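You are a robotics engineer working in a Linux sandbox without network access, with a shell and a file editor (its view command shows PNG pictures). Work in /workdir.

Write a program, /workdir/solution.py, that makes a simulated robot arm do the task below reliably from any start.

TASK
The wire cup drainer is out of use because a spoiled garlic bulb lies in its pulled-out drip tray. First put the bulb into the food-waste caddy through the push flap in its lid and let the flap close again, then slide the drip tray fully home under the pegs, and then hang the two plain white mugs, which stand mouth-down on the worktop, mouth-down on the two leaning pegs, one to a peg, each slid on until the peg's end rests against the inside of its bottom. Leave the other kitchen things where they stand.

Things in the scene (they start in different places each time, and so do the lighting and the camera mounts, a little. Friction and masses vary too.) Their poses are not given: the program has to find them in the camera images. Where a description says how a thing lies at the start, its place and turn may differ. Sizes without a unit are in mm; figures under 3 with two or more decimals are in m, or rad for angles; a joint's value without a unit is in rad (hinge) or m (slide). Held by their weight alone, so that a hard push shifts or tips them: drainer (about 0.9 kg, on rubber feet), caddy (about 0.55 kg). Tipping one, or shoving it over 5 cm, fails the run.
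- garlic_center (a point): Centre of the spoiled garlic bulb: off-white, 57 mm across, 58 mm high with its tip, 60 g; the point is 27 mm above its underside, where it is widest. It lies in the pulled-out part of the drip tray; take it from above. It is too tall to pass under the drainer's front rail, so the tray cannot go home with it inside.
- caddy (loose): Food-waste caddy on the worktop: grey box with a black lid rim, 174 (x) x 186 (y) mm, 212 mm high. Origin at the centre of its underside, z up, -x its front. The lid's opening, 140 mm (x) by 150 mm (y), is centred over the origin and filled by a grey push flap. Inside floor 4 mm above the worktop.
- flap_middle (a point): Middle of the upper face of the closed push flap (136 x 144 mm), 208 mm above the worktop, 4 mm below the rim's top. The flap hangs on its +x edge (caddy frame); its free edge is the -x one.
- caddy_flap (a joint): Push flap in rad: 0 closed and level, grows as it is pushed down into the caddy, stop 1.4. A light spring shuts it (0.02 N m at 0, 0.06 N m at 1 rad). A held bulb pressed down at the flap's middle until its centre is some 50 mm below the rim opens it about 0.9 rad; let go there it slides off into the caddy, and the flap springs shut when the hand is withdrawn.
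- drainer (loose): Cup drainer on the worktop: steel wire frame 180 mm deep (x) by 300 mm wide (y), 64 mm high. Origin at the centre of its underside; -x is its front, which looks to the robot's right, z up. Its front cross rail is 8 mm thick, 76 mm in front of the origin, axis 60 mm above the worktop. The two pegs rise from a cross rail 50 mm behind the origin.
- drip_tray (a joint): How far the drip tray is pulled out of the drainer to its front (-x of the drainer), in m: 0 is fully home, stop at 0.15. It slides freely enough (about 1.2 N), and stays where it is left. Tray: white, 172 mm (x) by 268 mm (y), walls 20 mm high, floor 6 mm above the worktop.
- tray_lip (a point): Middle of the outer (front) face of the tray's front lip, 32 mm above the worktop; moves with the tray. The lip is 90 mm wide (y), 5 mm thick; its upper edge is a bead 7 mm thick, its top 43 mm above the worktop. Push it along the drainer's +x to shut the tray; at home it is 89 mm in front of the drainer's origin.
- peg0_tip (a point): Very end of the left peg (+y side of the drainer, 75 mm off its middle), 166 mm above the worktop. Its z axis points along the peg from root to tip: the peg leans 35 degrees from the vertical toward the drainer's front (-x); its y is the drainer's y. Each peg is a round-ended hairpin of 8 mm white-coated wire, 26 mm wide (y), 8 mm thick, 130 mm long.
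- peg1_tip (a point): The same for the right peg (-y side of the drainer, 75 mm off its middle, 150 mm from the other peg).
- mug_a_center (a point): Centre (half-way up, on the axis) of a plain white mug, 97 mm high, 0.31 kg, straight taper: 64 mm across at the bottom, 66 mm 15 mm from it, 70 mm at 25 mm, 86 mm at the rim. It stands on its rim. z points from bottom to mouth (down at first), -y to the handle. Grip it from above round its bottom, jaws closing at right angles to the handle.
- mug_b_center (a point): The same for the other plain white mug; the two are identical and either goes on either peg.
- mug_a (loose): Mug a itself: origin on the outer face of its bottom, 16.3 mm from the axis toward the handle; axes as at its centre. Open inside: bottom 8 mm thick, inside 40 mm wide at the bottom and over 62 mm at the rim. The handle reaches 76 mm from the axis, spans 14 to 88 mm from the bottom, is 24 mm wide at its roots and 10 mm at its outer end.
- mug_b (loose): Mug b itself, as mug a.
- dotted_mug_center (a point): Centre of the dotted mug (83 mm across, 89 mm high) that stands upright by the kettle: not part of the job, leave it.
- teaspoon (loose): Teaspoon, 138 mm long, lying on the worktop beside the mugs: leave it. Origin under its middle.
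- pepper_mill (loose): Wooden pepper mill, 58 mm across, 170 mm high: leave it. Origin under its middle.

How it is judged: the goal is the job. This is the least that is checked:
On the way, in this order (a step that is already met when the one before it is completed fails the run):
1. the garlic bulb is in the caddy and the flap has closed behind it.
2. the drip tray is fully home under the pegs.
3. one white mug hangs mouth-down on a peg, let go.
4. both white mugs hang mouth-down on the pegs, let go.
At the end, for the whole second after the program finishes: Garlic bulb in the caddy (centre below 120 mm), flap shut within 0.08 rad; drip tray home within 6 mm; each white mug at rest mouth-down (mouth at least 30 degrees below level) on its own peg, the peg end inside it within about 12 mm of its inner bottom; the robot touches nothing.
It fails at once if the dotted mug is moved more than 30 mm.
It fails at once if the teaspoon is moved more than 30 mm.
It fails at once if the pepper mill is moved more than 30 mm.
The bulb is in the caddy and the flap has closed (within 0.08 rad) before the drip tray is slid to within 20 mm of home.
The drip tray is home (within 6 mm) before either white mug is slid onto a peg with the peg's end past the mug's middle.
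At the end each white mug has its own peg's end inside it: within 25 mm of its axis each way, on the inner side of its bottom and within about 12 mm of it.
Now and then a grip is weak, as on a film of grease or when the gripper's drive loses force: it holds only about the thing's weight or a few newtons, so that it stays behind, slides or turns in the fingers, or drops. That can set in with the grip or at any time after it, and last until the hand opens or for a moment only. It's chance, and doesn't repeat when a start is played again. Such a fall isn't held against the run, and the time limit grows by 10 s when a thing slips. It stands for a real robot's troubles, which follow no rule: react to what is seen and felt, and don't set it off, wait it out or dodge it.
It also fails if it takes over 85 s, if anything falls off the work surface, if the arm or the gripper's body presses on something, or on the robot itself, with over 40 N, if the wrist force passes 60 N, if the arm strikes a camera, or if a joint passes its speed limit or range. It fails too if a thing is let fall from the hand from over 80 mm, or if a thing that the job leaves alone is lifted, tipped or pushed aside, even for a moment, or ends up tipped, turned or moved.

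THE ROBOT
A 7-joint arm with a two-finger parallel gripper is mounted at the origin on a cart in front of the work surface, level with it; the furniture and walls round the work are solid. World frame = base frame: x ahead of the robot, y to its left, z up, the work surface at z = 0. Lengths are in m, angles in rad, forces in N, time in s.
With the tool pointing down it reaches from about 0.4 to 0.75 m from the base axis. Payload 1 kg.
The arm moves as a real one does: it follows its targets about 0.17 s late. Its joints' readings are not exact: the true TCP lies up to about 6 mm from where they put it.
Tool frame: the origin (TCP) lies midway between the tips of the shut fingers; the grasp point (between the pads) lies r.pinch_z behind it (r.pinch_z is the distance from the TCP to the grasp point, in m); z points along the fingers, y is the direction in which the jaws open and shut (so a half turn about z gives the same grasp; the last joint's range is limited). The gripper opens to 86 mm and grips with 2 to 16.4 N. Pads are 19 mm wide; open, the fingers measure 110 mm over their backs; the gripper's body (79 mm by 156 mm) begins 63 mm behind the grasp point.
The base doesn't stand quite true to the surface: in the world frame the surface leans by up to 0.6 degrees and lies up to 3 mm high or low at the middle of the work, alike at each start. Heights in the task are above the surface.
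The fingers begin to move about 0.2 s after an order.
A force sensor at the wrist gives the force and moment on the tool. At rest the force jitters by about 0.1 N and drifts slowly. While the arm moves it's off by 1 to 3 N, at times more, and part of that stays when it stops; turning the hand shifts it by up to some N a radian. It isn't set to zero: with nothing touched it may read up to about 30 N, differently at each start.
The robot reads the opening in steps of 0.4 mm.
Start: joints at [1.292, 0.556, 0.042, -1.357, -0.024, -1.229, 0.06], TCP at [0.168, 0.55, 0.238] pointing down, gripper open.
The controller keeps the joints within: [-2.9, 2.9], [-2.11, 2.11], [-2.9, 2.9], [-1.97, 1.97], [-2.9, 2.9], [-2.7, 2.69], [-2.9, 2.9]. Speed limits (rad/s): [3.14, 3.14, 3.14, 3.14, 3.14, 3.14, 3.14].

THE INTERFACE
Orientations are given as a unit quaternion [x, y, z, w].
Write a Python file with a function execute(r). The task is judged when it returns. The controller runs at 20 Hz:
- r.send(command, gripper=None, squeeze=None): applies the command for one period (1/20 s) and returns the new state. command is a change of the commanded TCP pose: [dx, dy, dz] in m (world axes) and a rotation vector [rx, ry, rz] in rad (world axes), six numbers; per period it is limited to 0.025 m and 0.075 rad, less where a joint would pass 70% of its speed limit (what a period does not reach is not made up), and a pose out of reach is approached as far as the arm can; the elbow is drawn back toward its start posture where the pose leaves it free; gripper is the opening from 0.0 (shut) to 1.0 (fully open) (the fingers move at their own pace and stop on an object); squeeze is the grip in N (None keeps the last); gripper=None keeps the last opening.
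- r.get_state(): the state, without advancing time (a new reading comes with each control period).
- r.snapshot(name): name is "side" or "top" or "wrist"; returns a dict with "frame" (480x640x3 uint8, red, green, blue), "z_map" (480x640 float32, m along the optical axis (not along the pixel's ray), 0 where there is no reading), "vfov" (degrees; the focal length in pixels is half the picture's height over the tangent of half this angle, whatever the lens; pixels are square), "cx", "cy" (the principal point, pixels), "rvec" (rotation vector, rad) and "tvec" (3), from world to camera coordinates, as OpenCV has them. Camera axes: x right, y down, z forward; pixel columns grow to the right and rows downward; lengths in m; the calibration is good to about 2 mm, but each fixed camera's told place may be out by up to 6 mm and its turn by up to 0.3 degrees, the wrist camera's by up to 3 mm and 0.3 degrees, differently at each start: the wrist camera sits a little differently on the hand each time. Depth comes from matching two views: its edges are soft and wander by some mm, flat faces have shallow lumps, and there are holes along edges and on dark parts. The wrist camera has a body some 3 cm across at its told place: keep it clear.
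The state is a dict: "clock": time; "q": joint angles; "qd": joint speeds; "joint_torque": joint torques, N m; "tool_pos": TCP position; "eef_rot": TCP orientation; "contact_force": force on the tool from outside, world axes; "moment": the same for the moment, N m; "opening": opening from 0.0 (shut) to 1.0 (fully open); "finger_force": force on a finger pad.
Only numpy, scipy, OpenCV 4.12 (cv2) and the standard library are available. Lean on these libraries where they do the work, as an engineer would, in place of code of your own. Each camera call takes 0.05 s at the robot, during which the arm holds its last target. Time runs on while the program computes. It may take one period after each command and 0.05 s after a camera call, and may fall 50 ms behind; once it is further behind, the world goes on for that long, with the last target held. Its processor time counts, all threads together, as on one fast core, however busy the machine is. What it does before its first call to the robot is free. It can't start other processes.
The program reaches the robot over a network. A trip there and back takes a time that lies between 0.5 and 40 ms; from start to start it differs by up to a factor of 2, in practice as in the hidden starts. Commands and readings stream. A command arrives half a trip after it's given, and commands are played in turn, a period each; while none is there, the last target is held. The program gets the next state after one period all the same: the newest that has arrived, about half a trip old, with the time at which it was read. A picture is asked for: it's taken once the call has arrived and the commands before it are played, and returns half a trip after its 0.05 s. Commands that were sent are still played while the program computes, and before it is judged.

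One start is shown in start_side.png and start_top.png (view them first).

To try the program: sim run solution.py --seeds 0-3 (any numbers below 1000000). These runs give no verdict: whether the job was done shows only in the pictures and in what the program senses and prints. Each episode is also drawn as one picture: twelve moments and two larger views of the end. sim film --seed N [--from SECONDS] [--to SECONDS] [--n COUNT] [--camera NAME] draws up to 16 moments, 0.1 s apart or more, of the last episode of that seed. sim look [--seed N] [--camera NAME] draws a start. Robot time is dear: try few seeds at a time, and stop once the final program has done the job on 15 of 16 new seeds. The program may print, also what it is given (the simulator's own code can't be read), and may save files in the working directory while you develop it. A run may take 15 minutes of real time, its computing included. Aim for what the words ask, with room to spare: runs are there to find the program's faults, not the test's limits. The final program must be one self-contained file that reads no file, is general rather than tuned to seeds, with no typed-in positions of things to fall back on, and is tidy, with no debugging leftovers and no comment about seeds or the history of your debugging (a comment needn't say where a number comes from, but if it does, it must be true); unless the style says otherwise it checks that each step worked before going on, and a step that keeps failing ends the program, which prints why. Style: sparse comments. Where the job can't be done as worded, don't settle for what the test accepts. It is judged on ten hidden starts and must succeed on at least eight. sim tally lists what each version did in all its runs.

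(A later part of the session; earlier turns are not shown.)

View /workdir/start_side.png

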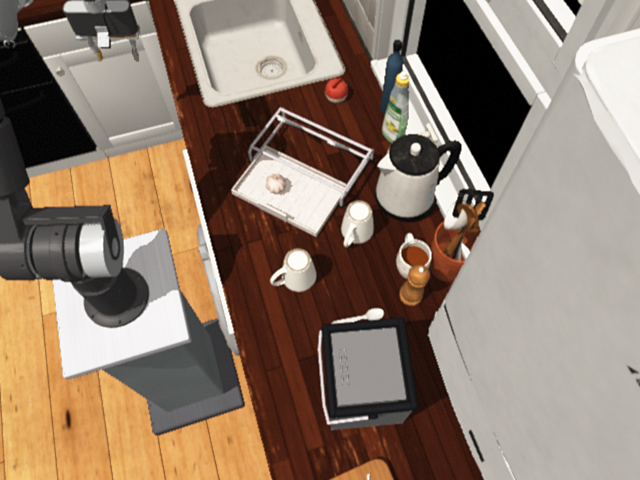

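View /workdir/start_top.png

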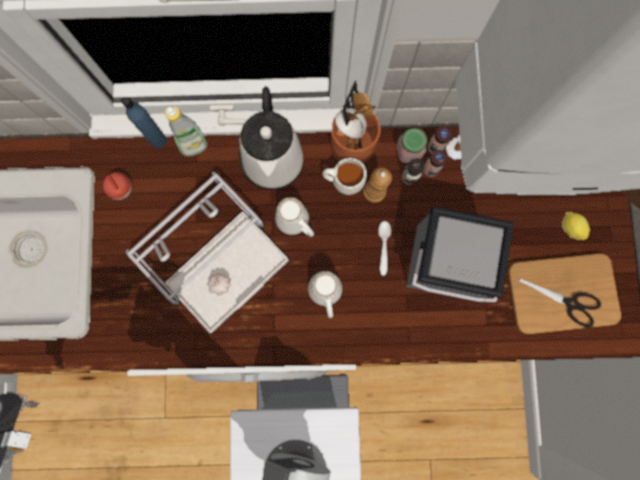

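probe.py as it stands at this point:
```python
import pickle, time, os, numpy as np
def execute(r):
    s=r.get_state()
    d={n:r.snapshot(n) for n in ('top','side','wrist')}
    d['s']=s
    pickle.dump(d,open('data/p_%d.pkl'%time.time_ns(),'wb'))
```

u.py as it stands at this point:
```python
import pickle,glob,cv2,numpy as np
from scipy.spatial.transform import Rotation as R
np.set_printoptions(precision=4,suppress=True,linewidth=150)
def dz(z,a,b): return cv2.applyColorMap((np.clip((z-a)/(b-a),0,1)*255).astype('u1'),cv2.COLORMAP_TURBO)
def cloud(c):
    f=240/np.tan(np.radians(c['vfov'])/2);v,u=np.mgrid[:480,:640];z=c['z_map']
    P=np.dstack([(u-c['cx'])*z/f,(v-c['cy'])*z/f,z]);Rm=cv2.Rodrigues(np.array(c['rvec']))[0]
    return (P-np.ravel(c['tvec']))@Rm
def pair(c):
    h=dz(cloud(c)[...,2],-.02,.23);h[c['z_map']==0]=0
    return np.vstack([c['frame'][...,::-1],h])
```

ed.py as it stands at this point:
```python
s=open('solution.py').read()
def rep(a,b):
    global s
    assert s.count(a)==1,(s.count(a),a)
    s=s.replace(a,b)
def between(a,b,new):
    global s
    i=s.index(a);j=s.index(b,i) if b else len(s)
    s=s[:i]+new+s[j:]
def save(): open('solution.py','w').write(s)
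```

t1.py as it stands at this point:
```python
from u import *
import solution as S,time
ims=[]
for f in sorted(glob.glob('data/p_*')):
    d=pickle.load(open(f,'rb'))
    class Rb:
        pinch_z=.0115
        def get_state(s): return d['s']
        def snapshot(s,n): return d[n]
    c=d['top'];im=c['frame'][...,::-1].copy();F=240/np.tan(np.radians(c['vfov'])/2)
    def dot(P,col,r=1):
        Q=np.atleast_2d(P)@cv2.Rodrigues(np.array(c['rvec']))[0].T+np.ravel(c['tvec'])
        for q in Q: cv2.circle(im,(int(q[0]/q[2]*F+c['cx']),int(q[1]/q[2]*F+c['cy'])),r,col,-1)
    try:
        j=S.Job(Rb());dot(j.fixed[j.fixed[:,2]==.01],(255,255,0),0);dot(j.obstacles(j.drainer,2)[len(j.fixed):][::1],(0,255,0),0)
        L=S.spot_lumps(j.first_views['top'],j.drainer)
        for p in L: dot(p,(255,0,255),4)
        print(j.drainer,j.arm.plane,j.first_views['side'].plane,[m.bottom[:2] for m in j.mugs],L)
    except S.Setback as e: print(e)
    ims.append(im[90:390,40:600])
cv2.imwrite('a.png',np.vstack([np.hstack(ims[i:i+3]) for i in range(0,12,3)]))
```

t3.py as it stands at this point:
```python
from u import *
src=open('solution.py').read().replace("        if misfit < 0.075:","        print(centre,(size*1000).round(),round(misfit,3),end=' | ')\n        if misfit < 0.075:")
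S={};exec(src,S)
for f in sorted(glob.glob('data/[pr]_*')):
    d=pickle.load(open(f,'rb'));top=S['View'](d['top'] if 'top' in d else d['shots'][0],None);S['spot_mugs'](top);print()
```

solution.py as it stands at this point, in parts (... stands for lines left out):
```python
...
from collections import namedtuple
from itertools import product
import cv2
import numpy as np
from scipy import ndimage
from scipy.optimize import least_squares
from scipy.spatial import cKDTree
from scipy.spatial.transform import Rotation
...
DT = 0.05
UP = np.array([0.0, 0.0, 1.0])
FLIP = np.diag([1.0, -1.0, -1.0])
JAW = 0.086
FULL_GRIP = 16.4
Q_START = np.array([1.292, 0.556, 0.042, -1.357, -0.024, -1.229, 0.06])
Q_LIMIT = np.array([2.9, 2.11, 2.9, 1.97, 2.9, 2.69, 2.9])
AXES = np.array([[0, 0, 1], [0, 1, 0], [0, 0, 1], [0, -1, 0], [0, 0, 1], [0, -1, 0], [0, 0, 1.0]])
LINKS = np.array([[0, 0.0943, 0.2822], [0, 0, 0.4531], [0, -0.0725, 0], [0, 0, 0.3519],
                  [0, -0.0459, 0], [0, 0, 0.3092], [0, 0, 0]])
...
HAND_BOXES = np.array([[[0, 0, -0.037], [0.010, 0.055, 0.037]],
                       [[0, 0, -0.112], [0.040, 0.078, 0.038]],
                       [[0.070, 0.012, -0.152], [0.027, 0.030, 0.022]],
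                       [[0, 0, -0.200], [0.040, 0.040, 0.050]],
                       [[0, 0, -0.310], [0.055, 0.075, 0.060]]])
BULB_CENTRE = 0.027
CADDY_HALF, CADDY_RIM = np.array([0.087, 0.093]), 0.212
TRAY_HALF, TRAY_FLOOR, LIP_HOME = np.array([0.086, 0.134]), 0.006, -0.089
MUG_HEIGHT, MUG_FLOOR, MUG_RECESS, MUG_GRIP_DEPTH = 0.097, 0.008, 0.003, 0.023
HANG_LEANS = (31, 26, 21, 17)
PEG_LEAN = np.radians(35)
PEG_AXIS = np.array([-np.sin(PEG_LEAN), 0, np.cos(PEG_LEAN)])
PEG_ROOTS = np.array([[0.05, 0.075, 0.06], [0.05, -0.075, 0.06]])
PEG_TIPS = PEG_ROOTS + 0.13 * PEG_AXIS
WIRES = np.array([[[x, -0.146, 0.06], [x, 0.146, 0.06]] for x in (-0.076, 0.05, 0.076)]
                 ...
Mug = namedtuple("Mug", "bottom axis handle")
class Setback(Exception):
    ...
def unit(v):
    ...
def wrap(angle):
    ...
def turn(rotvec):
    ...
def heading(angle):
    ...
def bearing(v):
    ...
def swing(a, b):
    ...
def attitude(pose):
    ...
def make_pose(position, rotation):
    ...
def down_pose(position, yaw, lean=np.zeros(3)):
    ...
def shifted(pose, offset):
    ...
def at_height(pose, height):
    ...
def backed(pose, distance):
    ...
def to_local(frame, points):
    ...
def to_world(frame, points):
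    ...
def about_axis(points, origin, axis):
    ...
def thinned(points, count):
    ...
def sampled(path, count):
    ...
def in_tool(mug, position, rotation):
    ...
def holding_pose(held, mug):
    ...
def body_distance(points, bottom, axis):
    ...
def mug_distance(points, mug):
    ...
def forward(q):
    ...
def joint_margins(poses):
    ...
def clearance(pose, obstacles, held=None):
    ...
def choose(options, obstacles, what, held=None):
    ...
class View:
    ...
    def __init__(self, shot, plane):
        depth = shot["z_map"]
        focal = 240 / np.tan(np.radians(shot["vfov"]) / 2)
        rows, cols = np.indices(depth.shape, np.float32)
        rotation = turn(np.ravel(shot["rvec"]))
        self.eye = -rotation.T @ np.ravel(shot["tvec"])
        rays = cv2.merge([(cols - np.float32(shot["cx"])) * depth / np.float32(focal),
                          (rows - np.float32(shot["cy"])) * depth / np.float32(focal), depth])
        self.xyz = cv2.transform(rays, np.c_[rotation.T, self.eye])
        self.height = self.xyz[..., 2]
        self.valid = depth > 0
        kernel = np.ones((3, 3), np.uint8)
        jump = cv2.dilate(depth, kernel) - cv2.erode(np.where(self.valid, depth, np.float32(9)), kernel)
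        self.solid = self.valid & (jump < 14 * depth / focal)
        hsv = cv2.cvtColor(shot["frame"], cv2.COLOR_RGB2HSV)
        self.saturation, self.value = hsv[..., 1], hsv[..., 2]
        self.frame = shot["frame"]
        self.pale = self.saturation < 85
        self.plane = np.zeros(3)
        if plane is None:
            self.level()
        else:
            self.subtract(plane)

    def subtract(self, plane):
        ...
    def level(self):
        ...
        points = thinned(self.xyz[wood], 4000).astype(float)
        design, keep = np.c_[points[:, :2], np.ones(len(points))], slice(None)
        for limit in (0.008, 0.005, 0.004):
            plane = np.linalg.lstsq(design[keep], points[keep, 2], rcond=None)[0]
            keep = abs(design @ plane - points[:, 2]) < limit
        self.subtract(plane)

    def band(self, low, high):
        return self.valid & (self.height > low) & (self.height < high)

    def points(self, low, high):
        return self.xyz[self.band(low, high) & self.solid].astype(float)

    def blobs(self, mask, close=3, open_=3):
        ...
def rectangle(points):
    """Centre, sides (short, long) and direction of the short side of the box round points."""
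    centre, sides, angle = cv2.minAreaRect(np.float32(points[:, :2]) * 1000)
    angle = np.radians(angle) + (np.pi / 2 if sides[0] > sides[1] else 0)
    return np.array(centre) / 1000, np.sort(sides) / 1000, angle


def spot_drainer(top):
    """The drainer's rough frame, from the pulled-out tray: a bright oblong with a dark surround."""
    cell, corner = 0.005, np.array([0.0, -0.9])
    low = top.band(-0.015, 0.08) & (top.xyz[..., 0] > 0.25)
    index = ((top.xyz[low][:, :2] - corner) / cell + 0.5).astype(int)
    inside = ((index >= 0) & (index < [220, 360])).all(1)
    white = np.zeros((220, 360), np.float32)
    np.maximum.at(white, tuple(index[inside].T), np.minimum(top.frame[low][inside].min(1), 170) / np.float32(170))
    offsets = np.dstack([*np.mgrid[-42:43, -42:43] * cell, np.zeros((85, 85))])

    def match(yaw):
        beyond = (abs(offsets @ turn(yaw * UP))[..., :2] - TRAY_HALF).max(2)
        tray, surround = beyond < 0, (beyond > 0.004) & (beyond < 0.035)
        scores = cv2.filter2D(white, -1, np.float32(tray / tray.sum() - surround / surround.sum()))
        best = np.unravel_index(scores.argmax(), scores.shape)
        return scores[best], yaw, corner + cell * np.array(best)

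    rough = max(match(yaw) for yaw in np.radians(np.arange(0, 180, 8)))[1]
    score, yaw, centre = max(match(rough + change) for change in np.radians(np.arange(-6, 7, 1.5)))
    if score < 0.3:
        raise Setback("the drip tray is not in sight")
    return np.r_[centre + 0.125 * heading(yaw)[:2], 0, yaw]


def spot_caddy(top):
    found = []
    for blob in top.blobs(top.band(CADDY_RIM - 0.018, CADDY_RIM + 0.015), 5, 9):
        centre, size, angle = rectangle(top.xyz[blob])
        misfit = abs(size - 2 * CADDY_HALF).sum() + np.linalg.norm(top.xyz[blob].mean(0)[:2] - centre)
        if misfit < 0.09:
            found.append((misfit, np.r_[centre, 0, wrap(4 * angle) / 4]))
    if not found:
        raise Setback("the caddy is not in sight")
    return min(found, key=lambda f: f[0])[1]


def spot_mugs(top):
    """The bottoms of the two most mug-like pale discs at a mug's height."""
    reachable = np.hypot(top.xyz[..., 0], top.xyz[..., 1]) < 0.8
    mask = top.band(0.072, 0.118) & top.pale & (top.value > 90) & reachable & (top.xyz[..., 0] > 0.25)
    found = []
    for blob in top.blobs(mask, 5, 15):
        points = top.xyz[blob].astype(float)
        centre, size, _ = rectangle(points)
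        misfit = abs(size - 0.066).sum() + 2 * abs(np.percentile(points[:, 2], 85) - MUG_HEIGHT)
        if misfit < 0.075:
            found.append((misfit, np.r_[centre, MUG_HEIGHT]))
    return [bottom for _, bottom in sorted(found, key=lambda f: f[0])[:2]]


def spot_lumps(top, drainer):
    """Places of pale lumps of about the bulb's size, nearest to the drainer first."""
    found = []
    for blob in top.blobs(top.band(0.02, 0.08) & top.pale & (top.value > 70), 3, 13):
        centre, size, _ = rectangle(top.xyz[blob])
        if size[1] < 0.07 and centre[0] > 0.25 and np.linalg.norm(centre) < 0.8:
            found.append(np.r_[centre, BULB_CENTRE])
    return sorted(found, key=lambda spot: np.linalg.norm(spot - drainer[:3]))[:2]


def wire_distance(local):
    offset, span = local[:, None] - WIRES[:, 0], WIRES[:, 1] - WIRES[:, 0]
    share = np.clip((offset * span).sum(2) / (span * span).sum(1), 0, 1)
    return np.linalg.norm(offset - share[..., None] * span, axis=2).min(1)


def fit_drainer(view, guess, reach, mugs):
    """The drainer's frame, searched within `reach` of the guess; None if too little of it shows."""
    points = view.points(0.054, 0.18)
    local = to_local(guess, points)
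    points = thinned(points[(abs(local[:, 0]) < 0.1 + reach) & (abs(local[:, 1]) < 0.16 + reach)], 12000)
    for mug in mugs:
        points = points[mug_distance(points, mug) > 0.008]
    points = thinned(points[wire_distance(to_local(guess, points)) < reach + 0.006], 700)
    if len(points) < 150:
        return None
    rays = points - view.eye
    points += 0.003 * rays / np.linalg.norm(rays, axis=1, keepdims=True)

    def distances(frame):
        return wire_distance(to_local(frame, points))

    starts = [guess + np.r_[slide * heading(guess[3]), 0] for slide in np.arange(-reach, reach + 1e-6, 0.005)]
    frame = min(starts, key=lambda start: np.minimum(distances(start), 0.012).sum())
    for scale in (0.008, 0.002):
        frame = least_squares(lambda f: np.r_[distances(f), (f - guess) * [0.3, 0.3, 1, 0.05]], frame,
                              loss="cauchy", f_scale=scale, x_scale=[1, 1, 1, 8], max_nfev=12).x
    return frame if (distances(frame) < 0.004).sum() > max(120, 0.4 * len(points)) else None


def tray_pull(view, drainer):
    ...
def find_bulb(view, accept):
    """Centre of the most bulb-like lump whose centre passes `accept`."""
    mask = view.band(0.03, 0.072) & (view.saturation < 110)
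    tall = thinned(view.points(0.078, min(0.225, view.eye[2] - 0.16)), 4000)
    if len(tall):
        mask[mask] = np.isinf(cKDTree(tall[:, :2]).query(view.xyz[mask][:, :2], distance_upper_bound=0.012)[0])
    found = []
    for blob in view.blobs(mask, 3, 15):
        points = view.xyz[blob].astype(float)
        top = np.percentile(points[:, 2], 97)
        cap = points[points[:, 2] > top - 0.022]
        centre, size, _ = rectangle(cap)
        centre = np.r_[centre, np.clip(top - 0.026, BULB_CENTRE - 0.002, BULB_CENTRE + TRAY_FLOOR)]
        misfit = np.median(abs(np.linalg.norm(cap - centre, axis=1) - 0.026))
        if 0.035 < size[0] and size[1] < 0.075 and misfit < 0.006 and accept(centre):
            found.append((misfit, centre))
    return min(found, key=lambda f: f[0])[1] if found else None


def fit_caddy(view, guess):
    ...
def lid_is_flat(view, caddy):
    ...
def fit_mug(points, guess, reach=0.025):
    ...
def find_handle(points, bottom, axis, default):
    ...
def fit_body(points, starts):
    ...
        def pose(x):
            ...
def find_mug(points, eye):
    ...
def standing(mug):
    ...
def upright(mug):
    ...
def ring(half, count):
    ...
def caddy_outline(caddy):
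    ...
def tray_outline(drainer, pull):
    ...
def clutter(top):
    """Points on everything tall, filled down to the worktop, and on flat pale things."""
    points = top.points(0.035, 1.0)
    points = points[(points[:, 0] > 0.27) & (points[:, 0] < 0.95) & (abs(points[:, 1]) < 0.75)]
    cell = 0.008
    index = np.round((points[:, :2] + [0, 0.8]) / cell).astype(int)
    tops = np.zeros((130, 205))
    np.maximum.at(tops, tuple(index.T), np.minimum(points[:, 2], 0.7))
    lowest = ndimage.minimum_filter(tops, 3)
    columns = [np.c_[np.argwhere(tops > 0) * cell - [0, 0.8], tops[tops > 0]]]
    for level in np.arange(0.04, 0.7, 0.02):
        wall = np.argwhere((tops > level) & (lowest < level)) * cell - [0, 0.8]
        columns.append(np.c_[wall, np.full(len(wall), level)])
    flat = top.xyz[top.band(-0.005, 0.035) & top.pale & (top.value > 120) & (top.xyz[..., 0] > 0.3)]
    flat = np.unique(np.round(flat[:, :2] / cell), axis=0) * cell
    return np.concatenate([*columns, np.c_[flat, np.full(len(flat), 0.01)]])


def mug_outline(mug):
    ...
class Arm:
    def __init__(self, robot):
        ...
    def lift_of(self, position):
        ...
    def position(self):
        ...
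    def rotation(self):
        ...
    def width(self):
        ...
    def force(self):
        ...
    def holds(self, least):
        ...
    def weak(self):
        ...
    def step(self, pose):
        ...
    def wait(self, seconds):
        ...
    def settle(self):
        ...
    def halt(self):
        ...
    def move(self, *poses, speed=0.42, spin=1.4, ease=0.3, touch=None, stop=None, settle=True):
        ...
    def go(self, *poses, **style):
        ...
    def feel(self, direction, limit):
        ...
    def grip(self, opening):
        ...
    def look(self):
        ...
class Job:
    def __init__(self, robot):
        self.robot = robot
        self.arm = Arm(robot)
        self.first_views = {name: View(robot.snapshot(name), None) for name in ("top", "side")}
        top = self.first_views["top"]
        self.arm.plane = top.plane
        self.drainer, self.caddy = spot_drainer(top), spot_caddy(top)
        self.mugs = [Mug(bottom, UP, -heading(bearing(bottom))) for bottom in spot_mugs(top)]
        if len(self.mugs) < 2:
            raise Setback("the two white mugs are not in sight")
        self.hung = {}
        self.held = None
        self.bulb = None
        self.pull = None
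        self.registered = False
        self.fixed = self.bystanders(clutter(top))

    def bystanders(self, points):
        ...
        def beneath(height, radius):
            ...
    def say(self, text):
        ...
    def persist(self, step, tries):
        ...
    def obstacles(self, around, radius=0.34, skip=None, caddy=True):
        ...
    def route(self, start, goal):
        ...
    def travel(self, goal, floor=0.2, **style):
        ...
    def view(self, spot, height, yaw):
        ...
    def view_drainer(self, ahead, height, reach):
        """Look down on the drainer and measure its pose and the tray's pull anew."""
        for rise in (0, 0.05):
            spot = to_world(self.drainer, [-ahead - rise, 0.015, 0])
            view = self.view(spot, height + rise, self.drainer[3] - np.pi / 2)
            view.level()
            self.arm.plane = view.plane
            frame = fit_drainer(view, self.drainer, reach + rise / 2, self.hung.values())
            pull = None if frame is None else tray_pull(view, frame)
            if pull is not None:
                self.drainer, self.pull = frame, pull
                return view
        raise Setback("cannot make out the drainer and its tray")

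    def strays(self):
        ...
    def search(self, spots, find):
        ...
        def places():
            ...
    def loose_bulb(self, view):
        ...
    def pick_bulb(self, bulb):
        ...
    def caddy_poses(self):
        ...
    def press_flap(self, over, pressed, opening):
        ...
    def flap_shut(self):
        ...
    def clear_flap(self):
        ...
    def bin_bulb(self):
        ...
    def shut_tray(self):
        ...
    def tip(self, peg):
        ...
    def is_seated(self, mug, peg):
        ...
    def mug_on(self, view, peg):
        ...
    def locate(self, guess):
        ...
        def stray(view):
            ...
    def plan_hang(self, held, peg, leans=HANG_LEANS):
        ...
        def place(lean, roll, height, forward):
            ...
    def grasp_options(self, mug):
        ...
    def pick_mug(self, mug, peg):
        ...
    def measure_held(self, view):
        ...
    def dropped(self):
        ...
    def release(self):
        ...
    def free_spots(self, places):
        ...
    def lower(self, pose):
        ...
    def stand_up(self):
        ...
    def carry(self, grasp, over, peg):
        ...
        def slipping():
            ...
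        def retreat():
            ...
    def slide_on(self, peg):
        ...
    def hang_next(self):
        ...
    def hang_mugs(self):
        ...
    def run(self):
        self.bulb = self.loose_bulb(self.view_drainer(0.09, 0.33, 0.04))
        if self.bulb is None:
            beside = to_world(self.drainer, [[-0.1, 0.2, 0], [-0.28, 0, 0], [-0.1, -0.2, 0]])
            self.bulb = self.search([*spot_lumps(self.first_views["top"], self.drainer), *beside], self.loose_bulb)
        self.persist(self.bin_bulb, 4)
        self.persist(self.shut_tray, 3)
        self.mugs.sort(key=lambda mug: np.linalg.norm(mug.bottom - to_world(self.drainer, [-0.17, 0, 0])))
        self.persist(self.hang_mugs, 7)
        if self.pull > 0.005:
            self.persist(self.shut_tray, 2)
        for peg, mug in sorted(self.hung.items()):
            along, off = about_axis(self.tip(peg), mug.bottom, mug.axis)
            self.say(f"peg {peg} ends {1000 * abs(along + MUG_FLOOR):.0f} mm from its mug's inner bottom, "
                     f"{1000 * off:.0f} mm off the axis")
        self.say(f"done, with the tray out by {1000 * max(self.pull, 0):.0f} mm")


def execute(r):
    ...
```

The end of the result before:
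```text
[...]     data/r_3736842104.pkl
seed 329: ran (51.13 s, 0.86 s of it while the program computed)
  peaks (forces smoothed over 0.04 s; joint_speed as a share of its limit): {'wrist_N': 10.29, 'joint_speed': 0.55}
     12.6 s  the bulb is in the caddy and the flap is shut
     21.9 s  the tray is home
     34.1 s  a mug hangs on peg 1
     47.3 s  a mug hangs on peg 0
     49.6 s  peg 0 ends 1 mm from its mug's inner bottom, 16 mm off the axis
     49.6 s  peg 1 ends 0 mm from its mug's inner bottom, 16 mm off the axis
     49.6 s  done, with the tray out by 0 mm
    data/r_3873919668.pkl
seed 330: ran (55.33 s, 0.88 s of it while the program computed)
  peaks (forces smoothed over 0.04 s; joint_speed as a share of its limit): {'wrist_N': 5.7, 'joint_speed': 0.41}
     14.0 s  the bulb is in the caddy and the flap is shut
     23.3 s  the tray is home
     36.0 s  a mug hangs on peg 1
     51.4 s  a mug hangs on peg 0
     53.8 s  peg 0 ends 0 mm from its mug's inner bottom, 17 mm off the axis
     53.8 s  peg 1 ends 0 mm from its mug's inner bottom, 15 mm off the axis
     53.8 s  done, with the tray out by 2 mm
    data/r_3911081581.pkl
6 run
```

```bash
cd /workdir; awk 'length>120' solution.py; md5sum solution.py; sim run solution.py --seeds 400-407 > f1.txt; grep "^seed.*ran\|stopped\|peaks\|setback\|Stopped\|done\|dropped\|standing" f1.txt | sed 's/(forces.*limit)//'
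```

```text
bb812e875609126d3c566e619185fcbe  solution.py
seed 400: ran (51.58 s, 0.14 s of it while the program computed)
  peaks : {'wrist_N': 7.46, 'joint_speed': 0.53}
     50.2 s  done, with the tray out by 1 mm
seed 401: ran (1.57 s, 0.14 s of it while the program computed)
  peaks : {'wrist_N': 0.91, 'joint_speed': 0.01}
    Stopped: no free and reachable way to get a view
seed 402: ran (50.1 s, 0.23 s of it while the program computed)
  peaks : {'wrist_N': 5.99, 'joint_speed': 0.55}
     48.7 s  done, with the tray out by 0 mm
seed 403: ran (51.13 s, 0.34 s of it while the program computed)
  peaks : {'wrist_N': 8.77, 'joint_speed': 0.56}
     49.8 s  done, with the tray out by 1 mm
seed 404: ran (54.03 s, 0.38 s of it while the program computed)
  peaks : {'wrist_N': 6.52, 'joint_speed': 0.57}
     52.6 s  done, with the tray out by 1 mm
seed 405: ran (53.03 s, 0.24 s of it while the program computed)
  peaks : {'wrist_N': 6.64, 'joint_speed': 0.53}
     51.6 s  done, with the tray out by 1 mm
seed 406: ran (57.44 s, 0.25 s of it while the program computed)
  peaks : {'wrist_N': 10.5, 'joint_speed': 0.53}
     41.2 s  setback: the mug slipped as it was lifted
     56.0 s  done, with the tray out by 0 mm
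seed 407: ran (56.4 s, 0.24 s of it while the program computed)
  peaks : {'wrist_N': 6.82, 'joint_speed': 0.54}
     55.0 s  done, with the tray out by 1 mm
```

```bash
cd /workdir; sim run probe.py --seeds 401 >/dev/null; cat > t6.py <<'E'
from u import *
import solution as S
d=pickle.load(open(sorted(glob.glob('data/p_*'))[-1],'rb'))
class Rb:
    def get_state(s): return d['s']
    def snapshot(s,n): return d[n]
j=S.Job(Rb());print(j.drainer,j.caddy,j.arm.plane,j.mugs)
spot=S.to_world(j.drainer,[-.09,.015,0]);p=S.down_pose(np.r_[spot[:2],.33],j.drainer[3]-np.pi/2);print(p,S.joint_margins(p[None]),S.clearance(p,j.obstacles(spot)))
cv2.imwrite('a.png',np.hstack([pair(d['top']),pair(d['side'])]))
E
python3 t6.py
```

View /workdir/a.png

```text
[0.915 0.65  0.    0.   ] [ 0.4942 -0.3733  0.     -0.3354] [ 0.0062 -0.0024  0.0024] [Mug(bottom=array([ 0.3695, -0.2598,  0.097 ]), axis=array([0., 0., 1.]), handle=array([-0.8181,  0.5751, -0.    ])), Mug(bottom=array([ 0.5488, -0.0361,  0.097 ]), axis=array([0., 0., 1.]), handle=array([-0.9978,  0.0657, -0.    ]))]
[ 0.825   0.665   0.33   -1.5708  0.     -0.    ] [-1.] 0.044889415974965714
```

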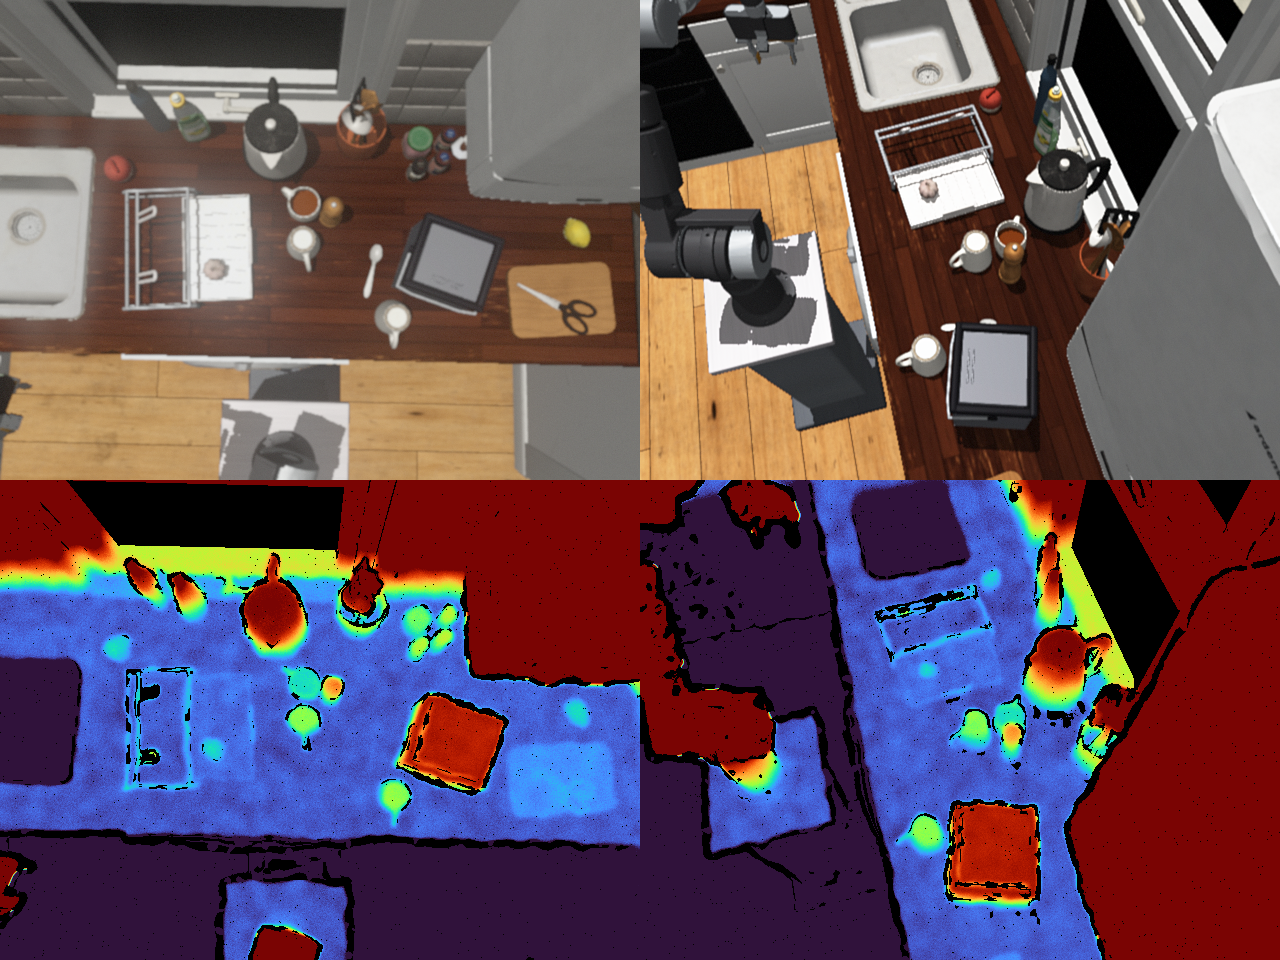

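```bash
cd /workdir; cp old/p_* data/; python3 - <<'E'
from ed import *
between("def spot_drainer","def spot_caddy",'''def spot_drainer(views):
    """The drainer's rough frame, from the pulled-out tray: a bright oblong with a dark surround."""
    cell, corner, shape = 0.005, np.array([0.1, -0.8]), (170, 320)
    maps = []
    for view in views:
        low = view.band(-0.015, 0.08) & (view.xyz[..., 0] > 0.25)
        index = np.round((view.xyz[low][:, :2] - corner) / cell).astype(int)
        inside = ((index >= 0) & (index < shape)).all(1)
        maps.append(np.zeros(shape, np.float32))
        np.maximum.at(maps[-1], tuple(index[inside].T), np.clip(view.white[low][inside], 1, 190) / np.float32(190))
    seen = np.sum(np.array(maps) > 0, axis=0)
    white = np.float32(np.sum(maps, axis=0) / np.maximum(seen, 1))
    not_dark = np.where(seen > 0, white, np.float32(0.7))
    offsets = np.dstack([*np.mgrid[-42:43, -42:43] * cell, np.zeros((85, 85))])

    def match(yaw):
        beyond = (abs(offsets @ turn(yaw * UP))[..., :2] - TRAY_HALF).max(2)
        tray, surround = np.float32(beyond < 0), np.float32((beyond > 0.004) & (beyond < 0.035))
        scores = cv2.filter2D(white, -1, tray / tray.sum()) - cv2.filter2D(not_dark, -1, surround / surround.sum())
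        best = np.unravel_index(scores.argmax(), shape)
        return scores[best], yaw, corner + cell * np.array(best)

    rough = max(match(yaw) for yaw in np.radians(np.arange(0, 180, 10)))[1]
    score, yaw, centre = max(match(rough + change) for change in np.radians(np.arange(-6, 7, 2)))
    if score < 0.2:
        raise Setback("the drip tray is not in sight")
    return np.r_[centre + 0.125 * heading(yaw)[:2], 0, yaw]


''')
rep("spot_drainer(top), spot","spot_drainer(self.first_views.values()), spot")
rep("        self.frame = shot[\"frame\"]\n","        self.white = np.minimum.reduce(cv2.split(shot[\"frame\"]))\n")
rep("        self.saturation, self.value = hsv[..., 1], hsv[..., 2]\n","        self.saturation = hsv[..., 1]\n")
rep("    def band(self",'''    def bright(self):
        """Small things that are paler than their surroundings, whatever the haze or shade."""
        return self.pale & (cv2.morphologyEx(self.white, cv2.MORPH_TOPHAT, np.ones((51, 51), np.uint8)) > 50)

    def band(self''')
rep("top.pale & (top.value > 90)","top.bright()")
rep("top.pale & (top.value > 70), 3, 13","top.bright(), 3, 13")
rep("top.pale & (top.value > 120)","(top.bright() | (top.white > 165))")
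rep('''        if 0.035 < size[0] and size[1] < 0.075 and misfit < 0.006 and accept(centre):
            found.append((misfit, centre))''','''        colour = np.median(view.saturation[blob])
        if 0.035 < size[0] and size[1] < 0.075 and misfit < 0.006 and colour < 90 and accept(centre):
            found.append((misfit + colour / 10000, centre))''')
save()
E
grep -n "\.value" solution.py; cat > t7.py <<'E'
from u import *
import time
src=open('solution.py').read().replace("        best = np.unravel_index(scores.argmax(), shape)\n","        best = np.unravel_index(scores.argmax(), shape);ALL.append(scores)\n").replace("        if 0.035 < size[0] and size[1] < 0.075","        if size[0]>.035: print('[%d %.4f]'%(colour,misfit),end='')\n        if 0.035 < size[0] and size[1] < 0.075").replace("        if misfit < 0.075:","        print('m%.3f'%misfit,end=' ')\n        if misfit < 0.075:")
S={};exec(src,S)
for f in sorted(glob.glob('data/[pr]_*')):
    d=pickle.load(open(f,'rb'));sh=[d['top'],d['side']] if 'top' in d else d['shots'][:2]
    V=[S['View'](s,None) for s in sh];S['ALL']=[];t=time.process_time();g=S['spot_drainer'](V);t=time.process_time()-t
    M=np.max(S['ALL'],0);b=np.unravel_index(M.argmax(),M.shape);best=M.max();M[max(b[0]-30,0):b[0]+30,b[1]-30:b[1]+30]=0
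    print(g,'%.2f %.2f t%.2f'%(best,M.max(),t),end=' ');S['spot_mugs'](V[0]);print(len(S['spot_lumps'](V[0],g)),end=' ')
    if 'shots' in d and d['shots'][2]['state']['clock']<4:
        v=S['View'](d['shots'][2],None);fr=S['fit_drainer'](v,g,.04,[]);print(fr-g,end='');S['find_bulb'](v,lambda c:1)
    print()
E
python3 t7.py; rm data/p_17992190*; ls data/p_* | head -1 | xargs rm; python3 t1.py > /dev/null
```

View /workdir/a.png

```text
702:        self.drainer, self.caddy = spot_drainer(self.first_views.values()), spot_caddy(top)
745:        parts += [mug_outline(mug) for mug in [*self.mugs, *self.hung.values()] if mug is not skip]
784:            frame = fit_drainer(view, self.drainer, reach + rise / 2, self.hung.values())
800:                known = spots + [mug.bottom for mug in self.hung.values()]
985:            others = [mug for mug in [*self.mugs, *self.hung.values()] if mug is not guess]
1195:            frame = fit_drainer(view, self.drainer, 0.01, self.hung.values())
[0.5108 0.2192 0.     1.1519] 0.71 0.22 t0.25 m0.012 m0.008 0 
[0.5978 0.2775 0.     1.2217] 0.70 0.22 t0.25 m0.006 m0.003 0 
[0.6336 0.2499 0.     0.5934] 0.72 0.22 t0.24 m0.004 m0.009 0 
[0.5928 0.2525 0.     1.2217] 0.74 0.22 t0.24 m0.016 m0.007 0 
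[0.5106 0.2399 0.     1.6057] 0.74 0.26 t0.25 m0.019 m0.010 0 
[0.5908 0.2742 0.     1.1519] 0.66 0.27 t0.24 m0.020 m0.008 0 
[0.5749 0.3136 0.     0.9774] 0.69 0.22 t0.25 m0.016 m0.026 1 
[0.5787 0.3154 0.     1.0821] 0.71 0.25 t0.19 m0.014 m0.010 1 
[0.5925 0.3383 0.     1.0472] 0.58 0.20 t0.24 m0.012 m0.006 1 
[0.5437 0.2597 0.     1.501 ] 0.67 0.19 t0.24 m0.014 m0.019 0 
[0.561  0.2023 0.     1.3614] 0.64 0.21 t0.24 m0.018 m0.010 0 
[0.6111 0.2335 0.     0.6283] 0.66 0.24 t0.24 m0.013 m0.015 1 
[0.6149 0.3436 0.     0.9774] 0.64 0.22 t0.24 m0.020 m0.012 0 
[0.5349 0.2336 0.     0.9774] 0.67 0.22 t0.24 m0.006 m0.015 0 
[0.6036 0.2229 0.     0.8378] 0.69 0.21 t0.24 m0.016 m0.011 1 
[0.5736 0.2779 0.     0.8378] 0.71 0.23 t0.24 m0.025 m0.013 0 
[0.5808 0.3192 0.     1.1519] 0.73 0.23 t0.24 m0.019 m0.009 0 
[0.5131 0.2243 0.     1.4661] 0.66 0.22 t0.24 m0.003 m0.014 0 
[0.5213 0.3147 0.     1.6406] 0.61 0.20 t0.24 m0.013 m0.010 0 
[0.5837 0.2254 0.     1.0821] 0.63 0.17 t0.24 m0.019 m0.008 0 [ 0.0045 -0.014  -0.0001 -0.0298][41 0.0021]
[0.6008 0.3003 0.     0.6981] 0.63 0.21 t0.25 m0.013 m0.024 1 [ 0.0118 -0.0063 -0.0004 -0.0121][50 0.0020]
[0.581  0.3323 0.     1.3614] 0.70 0.24 t0.24 m0.009 m0.010 0 
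[0.5202 0.2013 0.     1.3265] 0.66 0.20 t0.20 m0.004 m0.006 0 [ 0.0051 -0.0072  0.     -0.0203][34 0.0021]
[0.6008 0.3003 0.     0.6981] 0.63 0.21 t0.17 m0.013 m0.024 1 [ 0.0118 -0.0063 -0.0005 -0.0123][50 0.0018]
[0.5837 0.2254 0.     1.0821] 0.63 0.17 t0.24 m0.019 m0.008 0 [ 0.0042 -0.0138 -0.0001 -0.0286][41 0.0024]
[0.5768 0.2659 0.     1.1868] 0.75 0.22 t0.25 m0.017 m0.011 0 [ 0.01   -0.0076  0.0001 -0.0023][34 0.0015]
[0.6198 0.3223 0.     1.117 ] 0.69 0.22 t0.24 m0.008 m0.011 0 [-0.0064 -0.0087 -0.0004 -0.0039][40 0.0022]
[0.5962 0.271  0.     1.0123] 0.67 0.25 t0.24 m0.018 m0.005 0 [ 0.0014 -0.0047 -0.0002  0.0106][36 0.0017]
[0.5948 0.2873 0.     1.117 ] 0.71 0.22 t0.24 m0.010 m0.011 0 
[0.6336 0.2499 0.     0.5934] 0.72 0.22 t0.25 m0.004 m0.009 0 [ 0.009   0.003  -0.0002  0.0169][34 0.0024]
[0.4852 0.3613 0.     1.3265] 0.71 0.22 t0.24 m0.016 m0.004 1 [-0.0001 -0.0186 -0.0007 -0.0137][40 0.0032]
[0.5787 0.3154 0.     1.0821] 0.71 0.25 t0.17 m0.014 m0.010 1 [ 0.009  -0.009  -0.0002 -0.0071][49 0.0026]
[0.4852 0.3613 0.     1.3265] 0.71 0.22 t0.24 m0.016 m0.004 1 [-0.0002 -0.0186 -0.0006 -0.012 ][40 0.0031]
[0.5749 0.3136 0.     0.9774] 0.69 0.22 t0.22 m0.016 m0.026 1 [ 0.0105  0.0104 -0.0003  0.0101][41 0.0036]
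[0.5437 0.2597 0.     1.501 ] 0.67 0.19 t0.25 m0.014 m0.019 0 [ 0.0031 -0.0098 -0.0005 -0.0127][44 0.0018]
[0.561  0.2023 0.     1.3614] 0.64 0.21 t0.24 m0.018 m0.010 0 [-0.0043 -0.002  -0.0001 -0.0053][47 0.0027]
[0.5808 0.3192 0.     1.1519] 0.73 0.23 t0.23 m0.019 m0.009 0 [ 0.0065  0.009  -0.0003  0.0015][48 0.0021]
[0.4644 0.3499 0.     1.5359] 0.68 0.21 t0.18 m0.007 m0.012 0 [ 0.0019  0.0135  0.0001 -0.0054][35 0.0020]
[0.5774 0.2588 0.     1.4312] 0.66 0.25 t0.24 m0.014 m0.005 1 [ 0.0049 -0.0096 -0.0002 -0.0094][40 0.0026]
[0.5424 0.2988 0.     1.4312] 0.66 0.25 t0.24 m0.009 m0.016 0 [ 0.0017  0.0098 -0.0004 -0.0087][56 0.0022]
```

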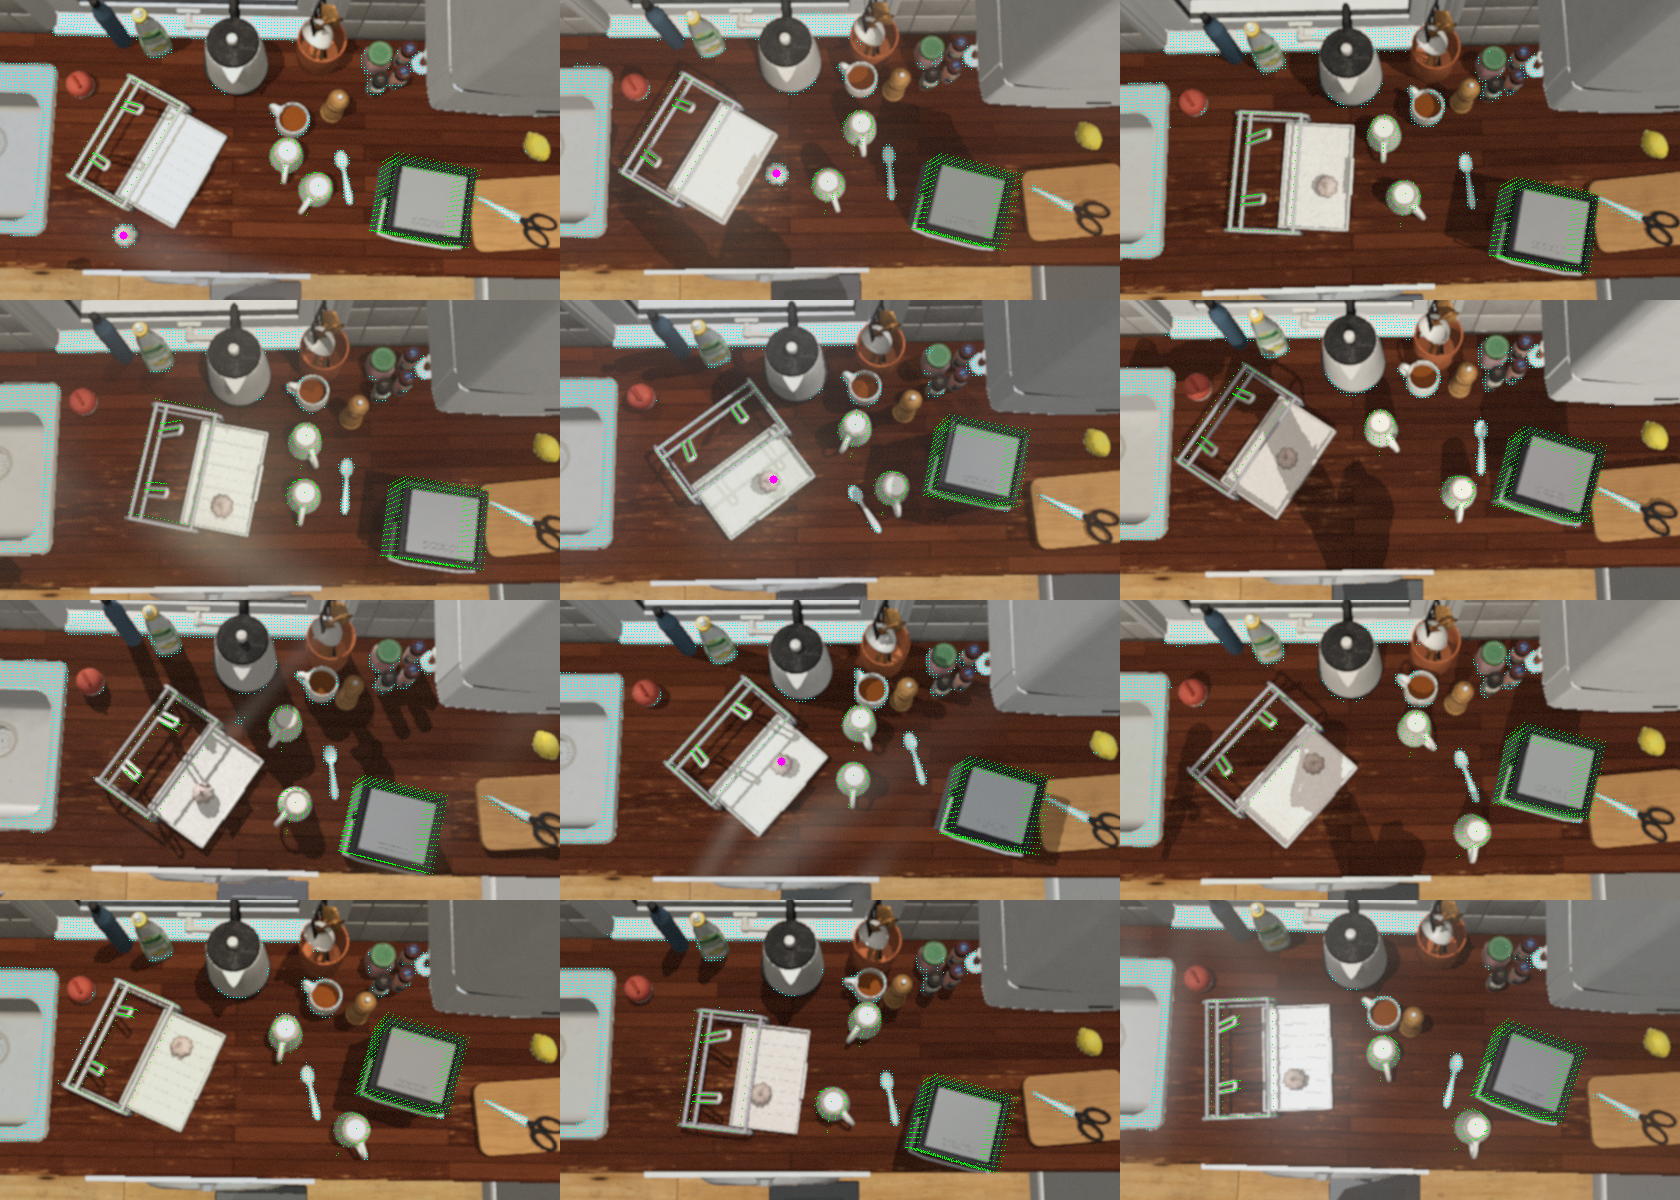

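```bash
cd /workdir; sed -i 's/if score < 0.2:/if score < 0.3:/' solution.py; awk 'length>120' solution.py; md5sum solution.py; sim run solution.py --seeds 401,500-507 > f1.txt; grep "^seed.*ran\|stopped\|peaks\|setback\|Stopped\|done\|dropped\|standing" f1.txt | sed 's/(forces.*limit)//'
```

```text
8872adbc126a4b194da97fb5463e6420  solution.py
seed 401: ran (53.24 s, 0.31 s of it while the program computed)
  peaks : {'wrist_N': 6.74, 'joint_speed': 0.53}
     51.9 s  done, with the tray out by 0 mm
seed 500: ran (54.52 s, 0.3 s of it while the program computed)
  peaks : {'wrist_N': 10.44, 'joint_speed': 0.55}
     53.1 s  done, with the tray out by 1 mm
seed 501: ran (17.56 s, 0.24 s of it while the program computed)
  peaks : {'wrist_N': 2.1, 'joint_speed': 0.48}
     10.5 s  setback: the bulb is nowhere in sight
     12.3 s  setback: the bulb is nowhere in sight
     14.0 s  setback: the bulb is nowhere in sight
     15.8 s  setback: the bulb is nowhere in sight
    Stopped: bin_bulb keeps failing: the bulb is nowhere in sight
seed 502: ran (52.28 s, 0.23 s of it while the program computed)
  peaks : {'wrist_N': 6.76, 'joint_speed': 0.52}
     50.9 s  done, with the tray out by 1 mm
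seed 503: ran (59.87 s, 0.27 s of it while the program computed)
  peaks : {'wrist_N': 7.94, 'joint_speed': 0.55}
     30.1 s  setback: the mug slipped as it was lifted
     58.5 s  done, with the tray out by 0 mm
seed 504: ran (54.25 s, 0.18 s of it while the program computed)
  peaks : {'wrist_N': 7.16, 'joint_speed': 0.53}
     52.9 s  done, with the tray out by 1 mm
seed 505: ran (52.25 s, 0.28 s of it while the program computed)
  peaks : {'wrist_N': 7.17, 'joint_speed': 0.54}
     50.9 s  done, with the tray out by 0 mm
seed 506: ran (51.86 s, 0.3 s of it while the program computed)
  peaks : {'wrist_N': 10.52, 'joint_speed': 0.56}
     50.5 s  done, with the tray out by 0 mm
seed 507: ran (56.02 s, 0.27 s of it while the program computed)
  peaks : {'wrist_N': 10.0, 'joint_speed': 0.56}
     54.6 s  done, with the tray out by 1 mm
```

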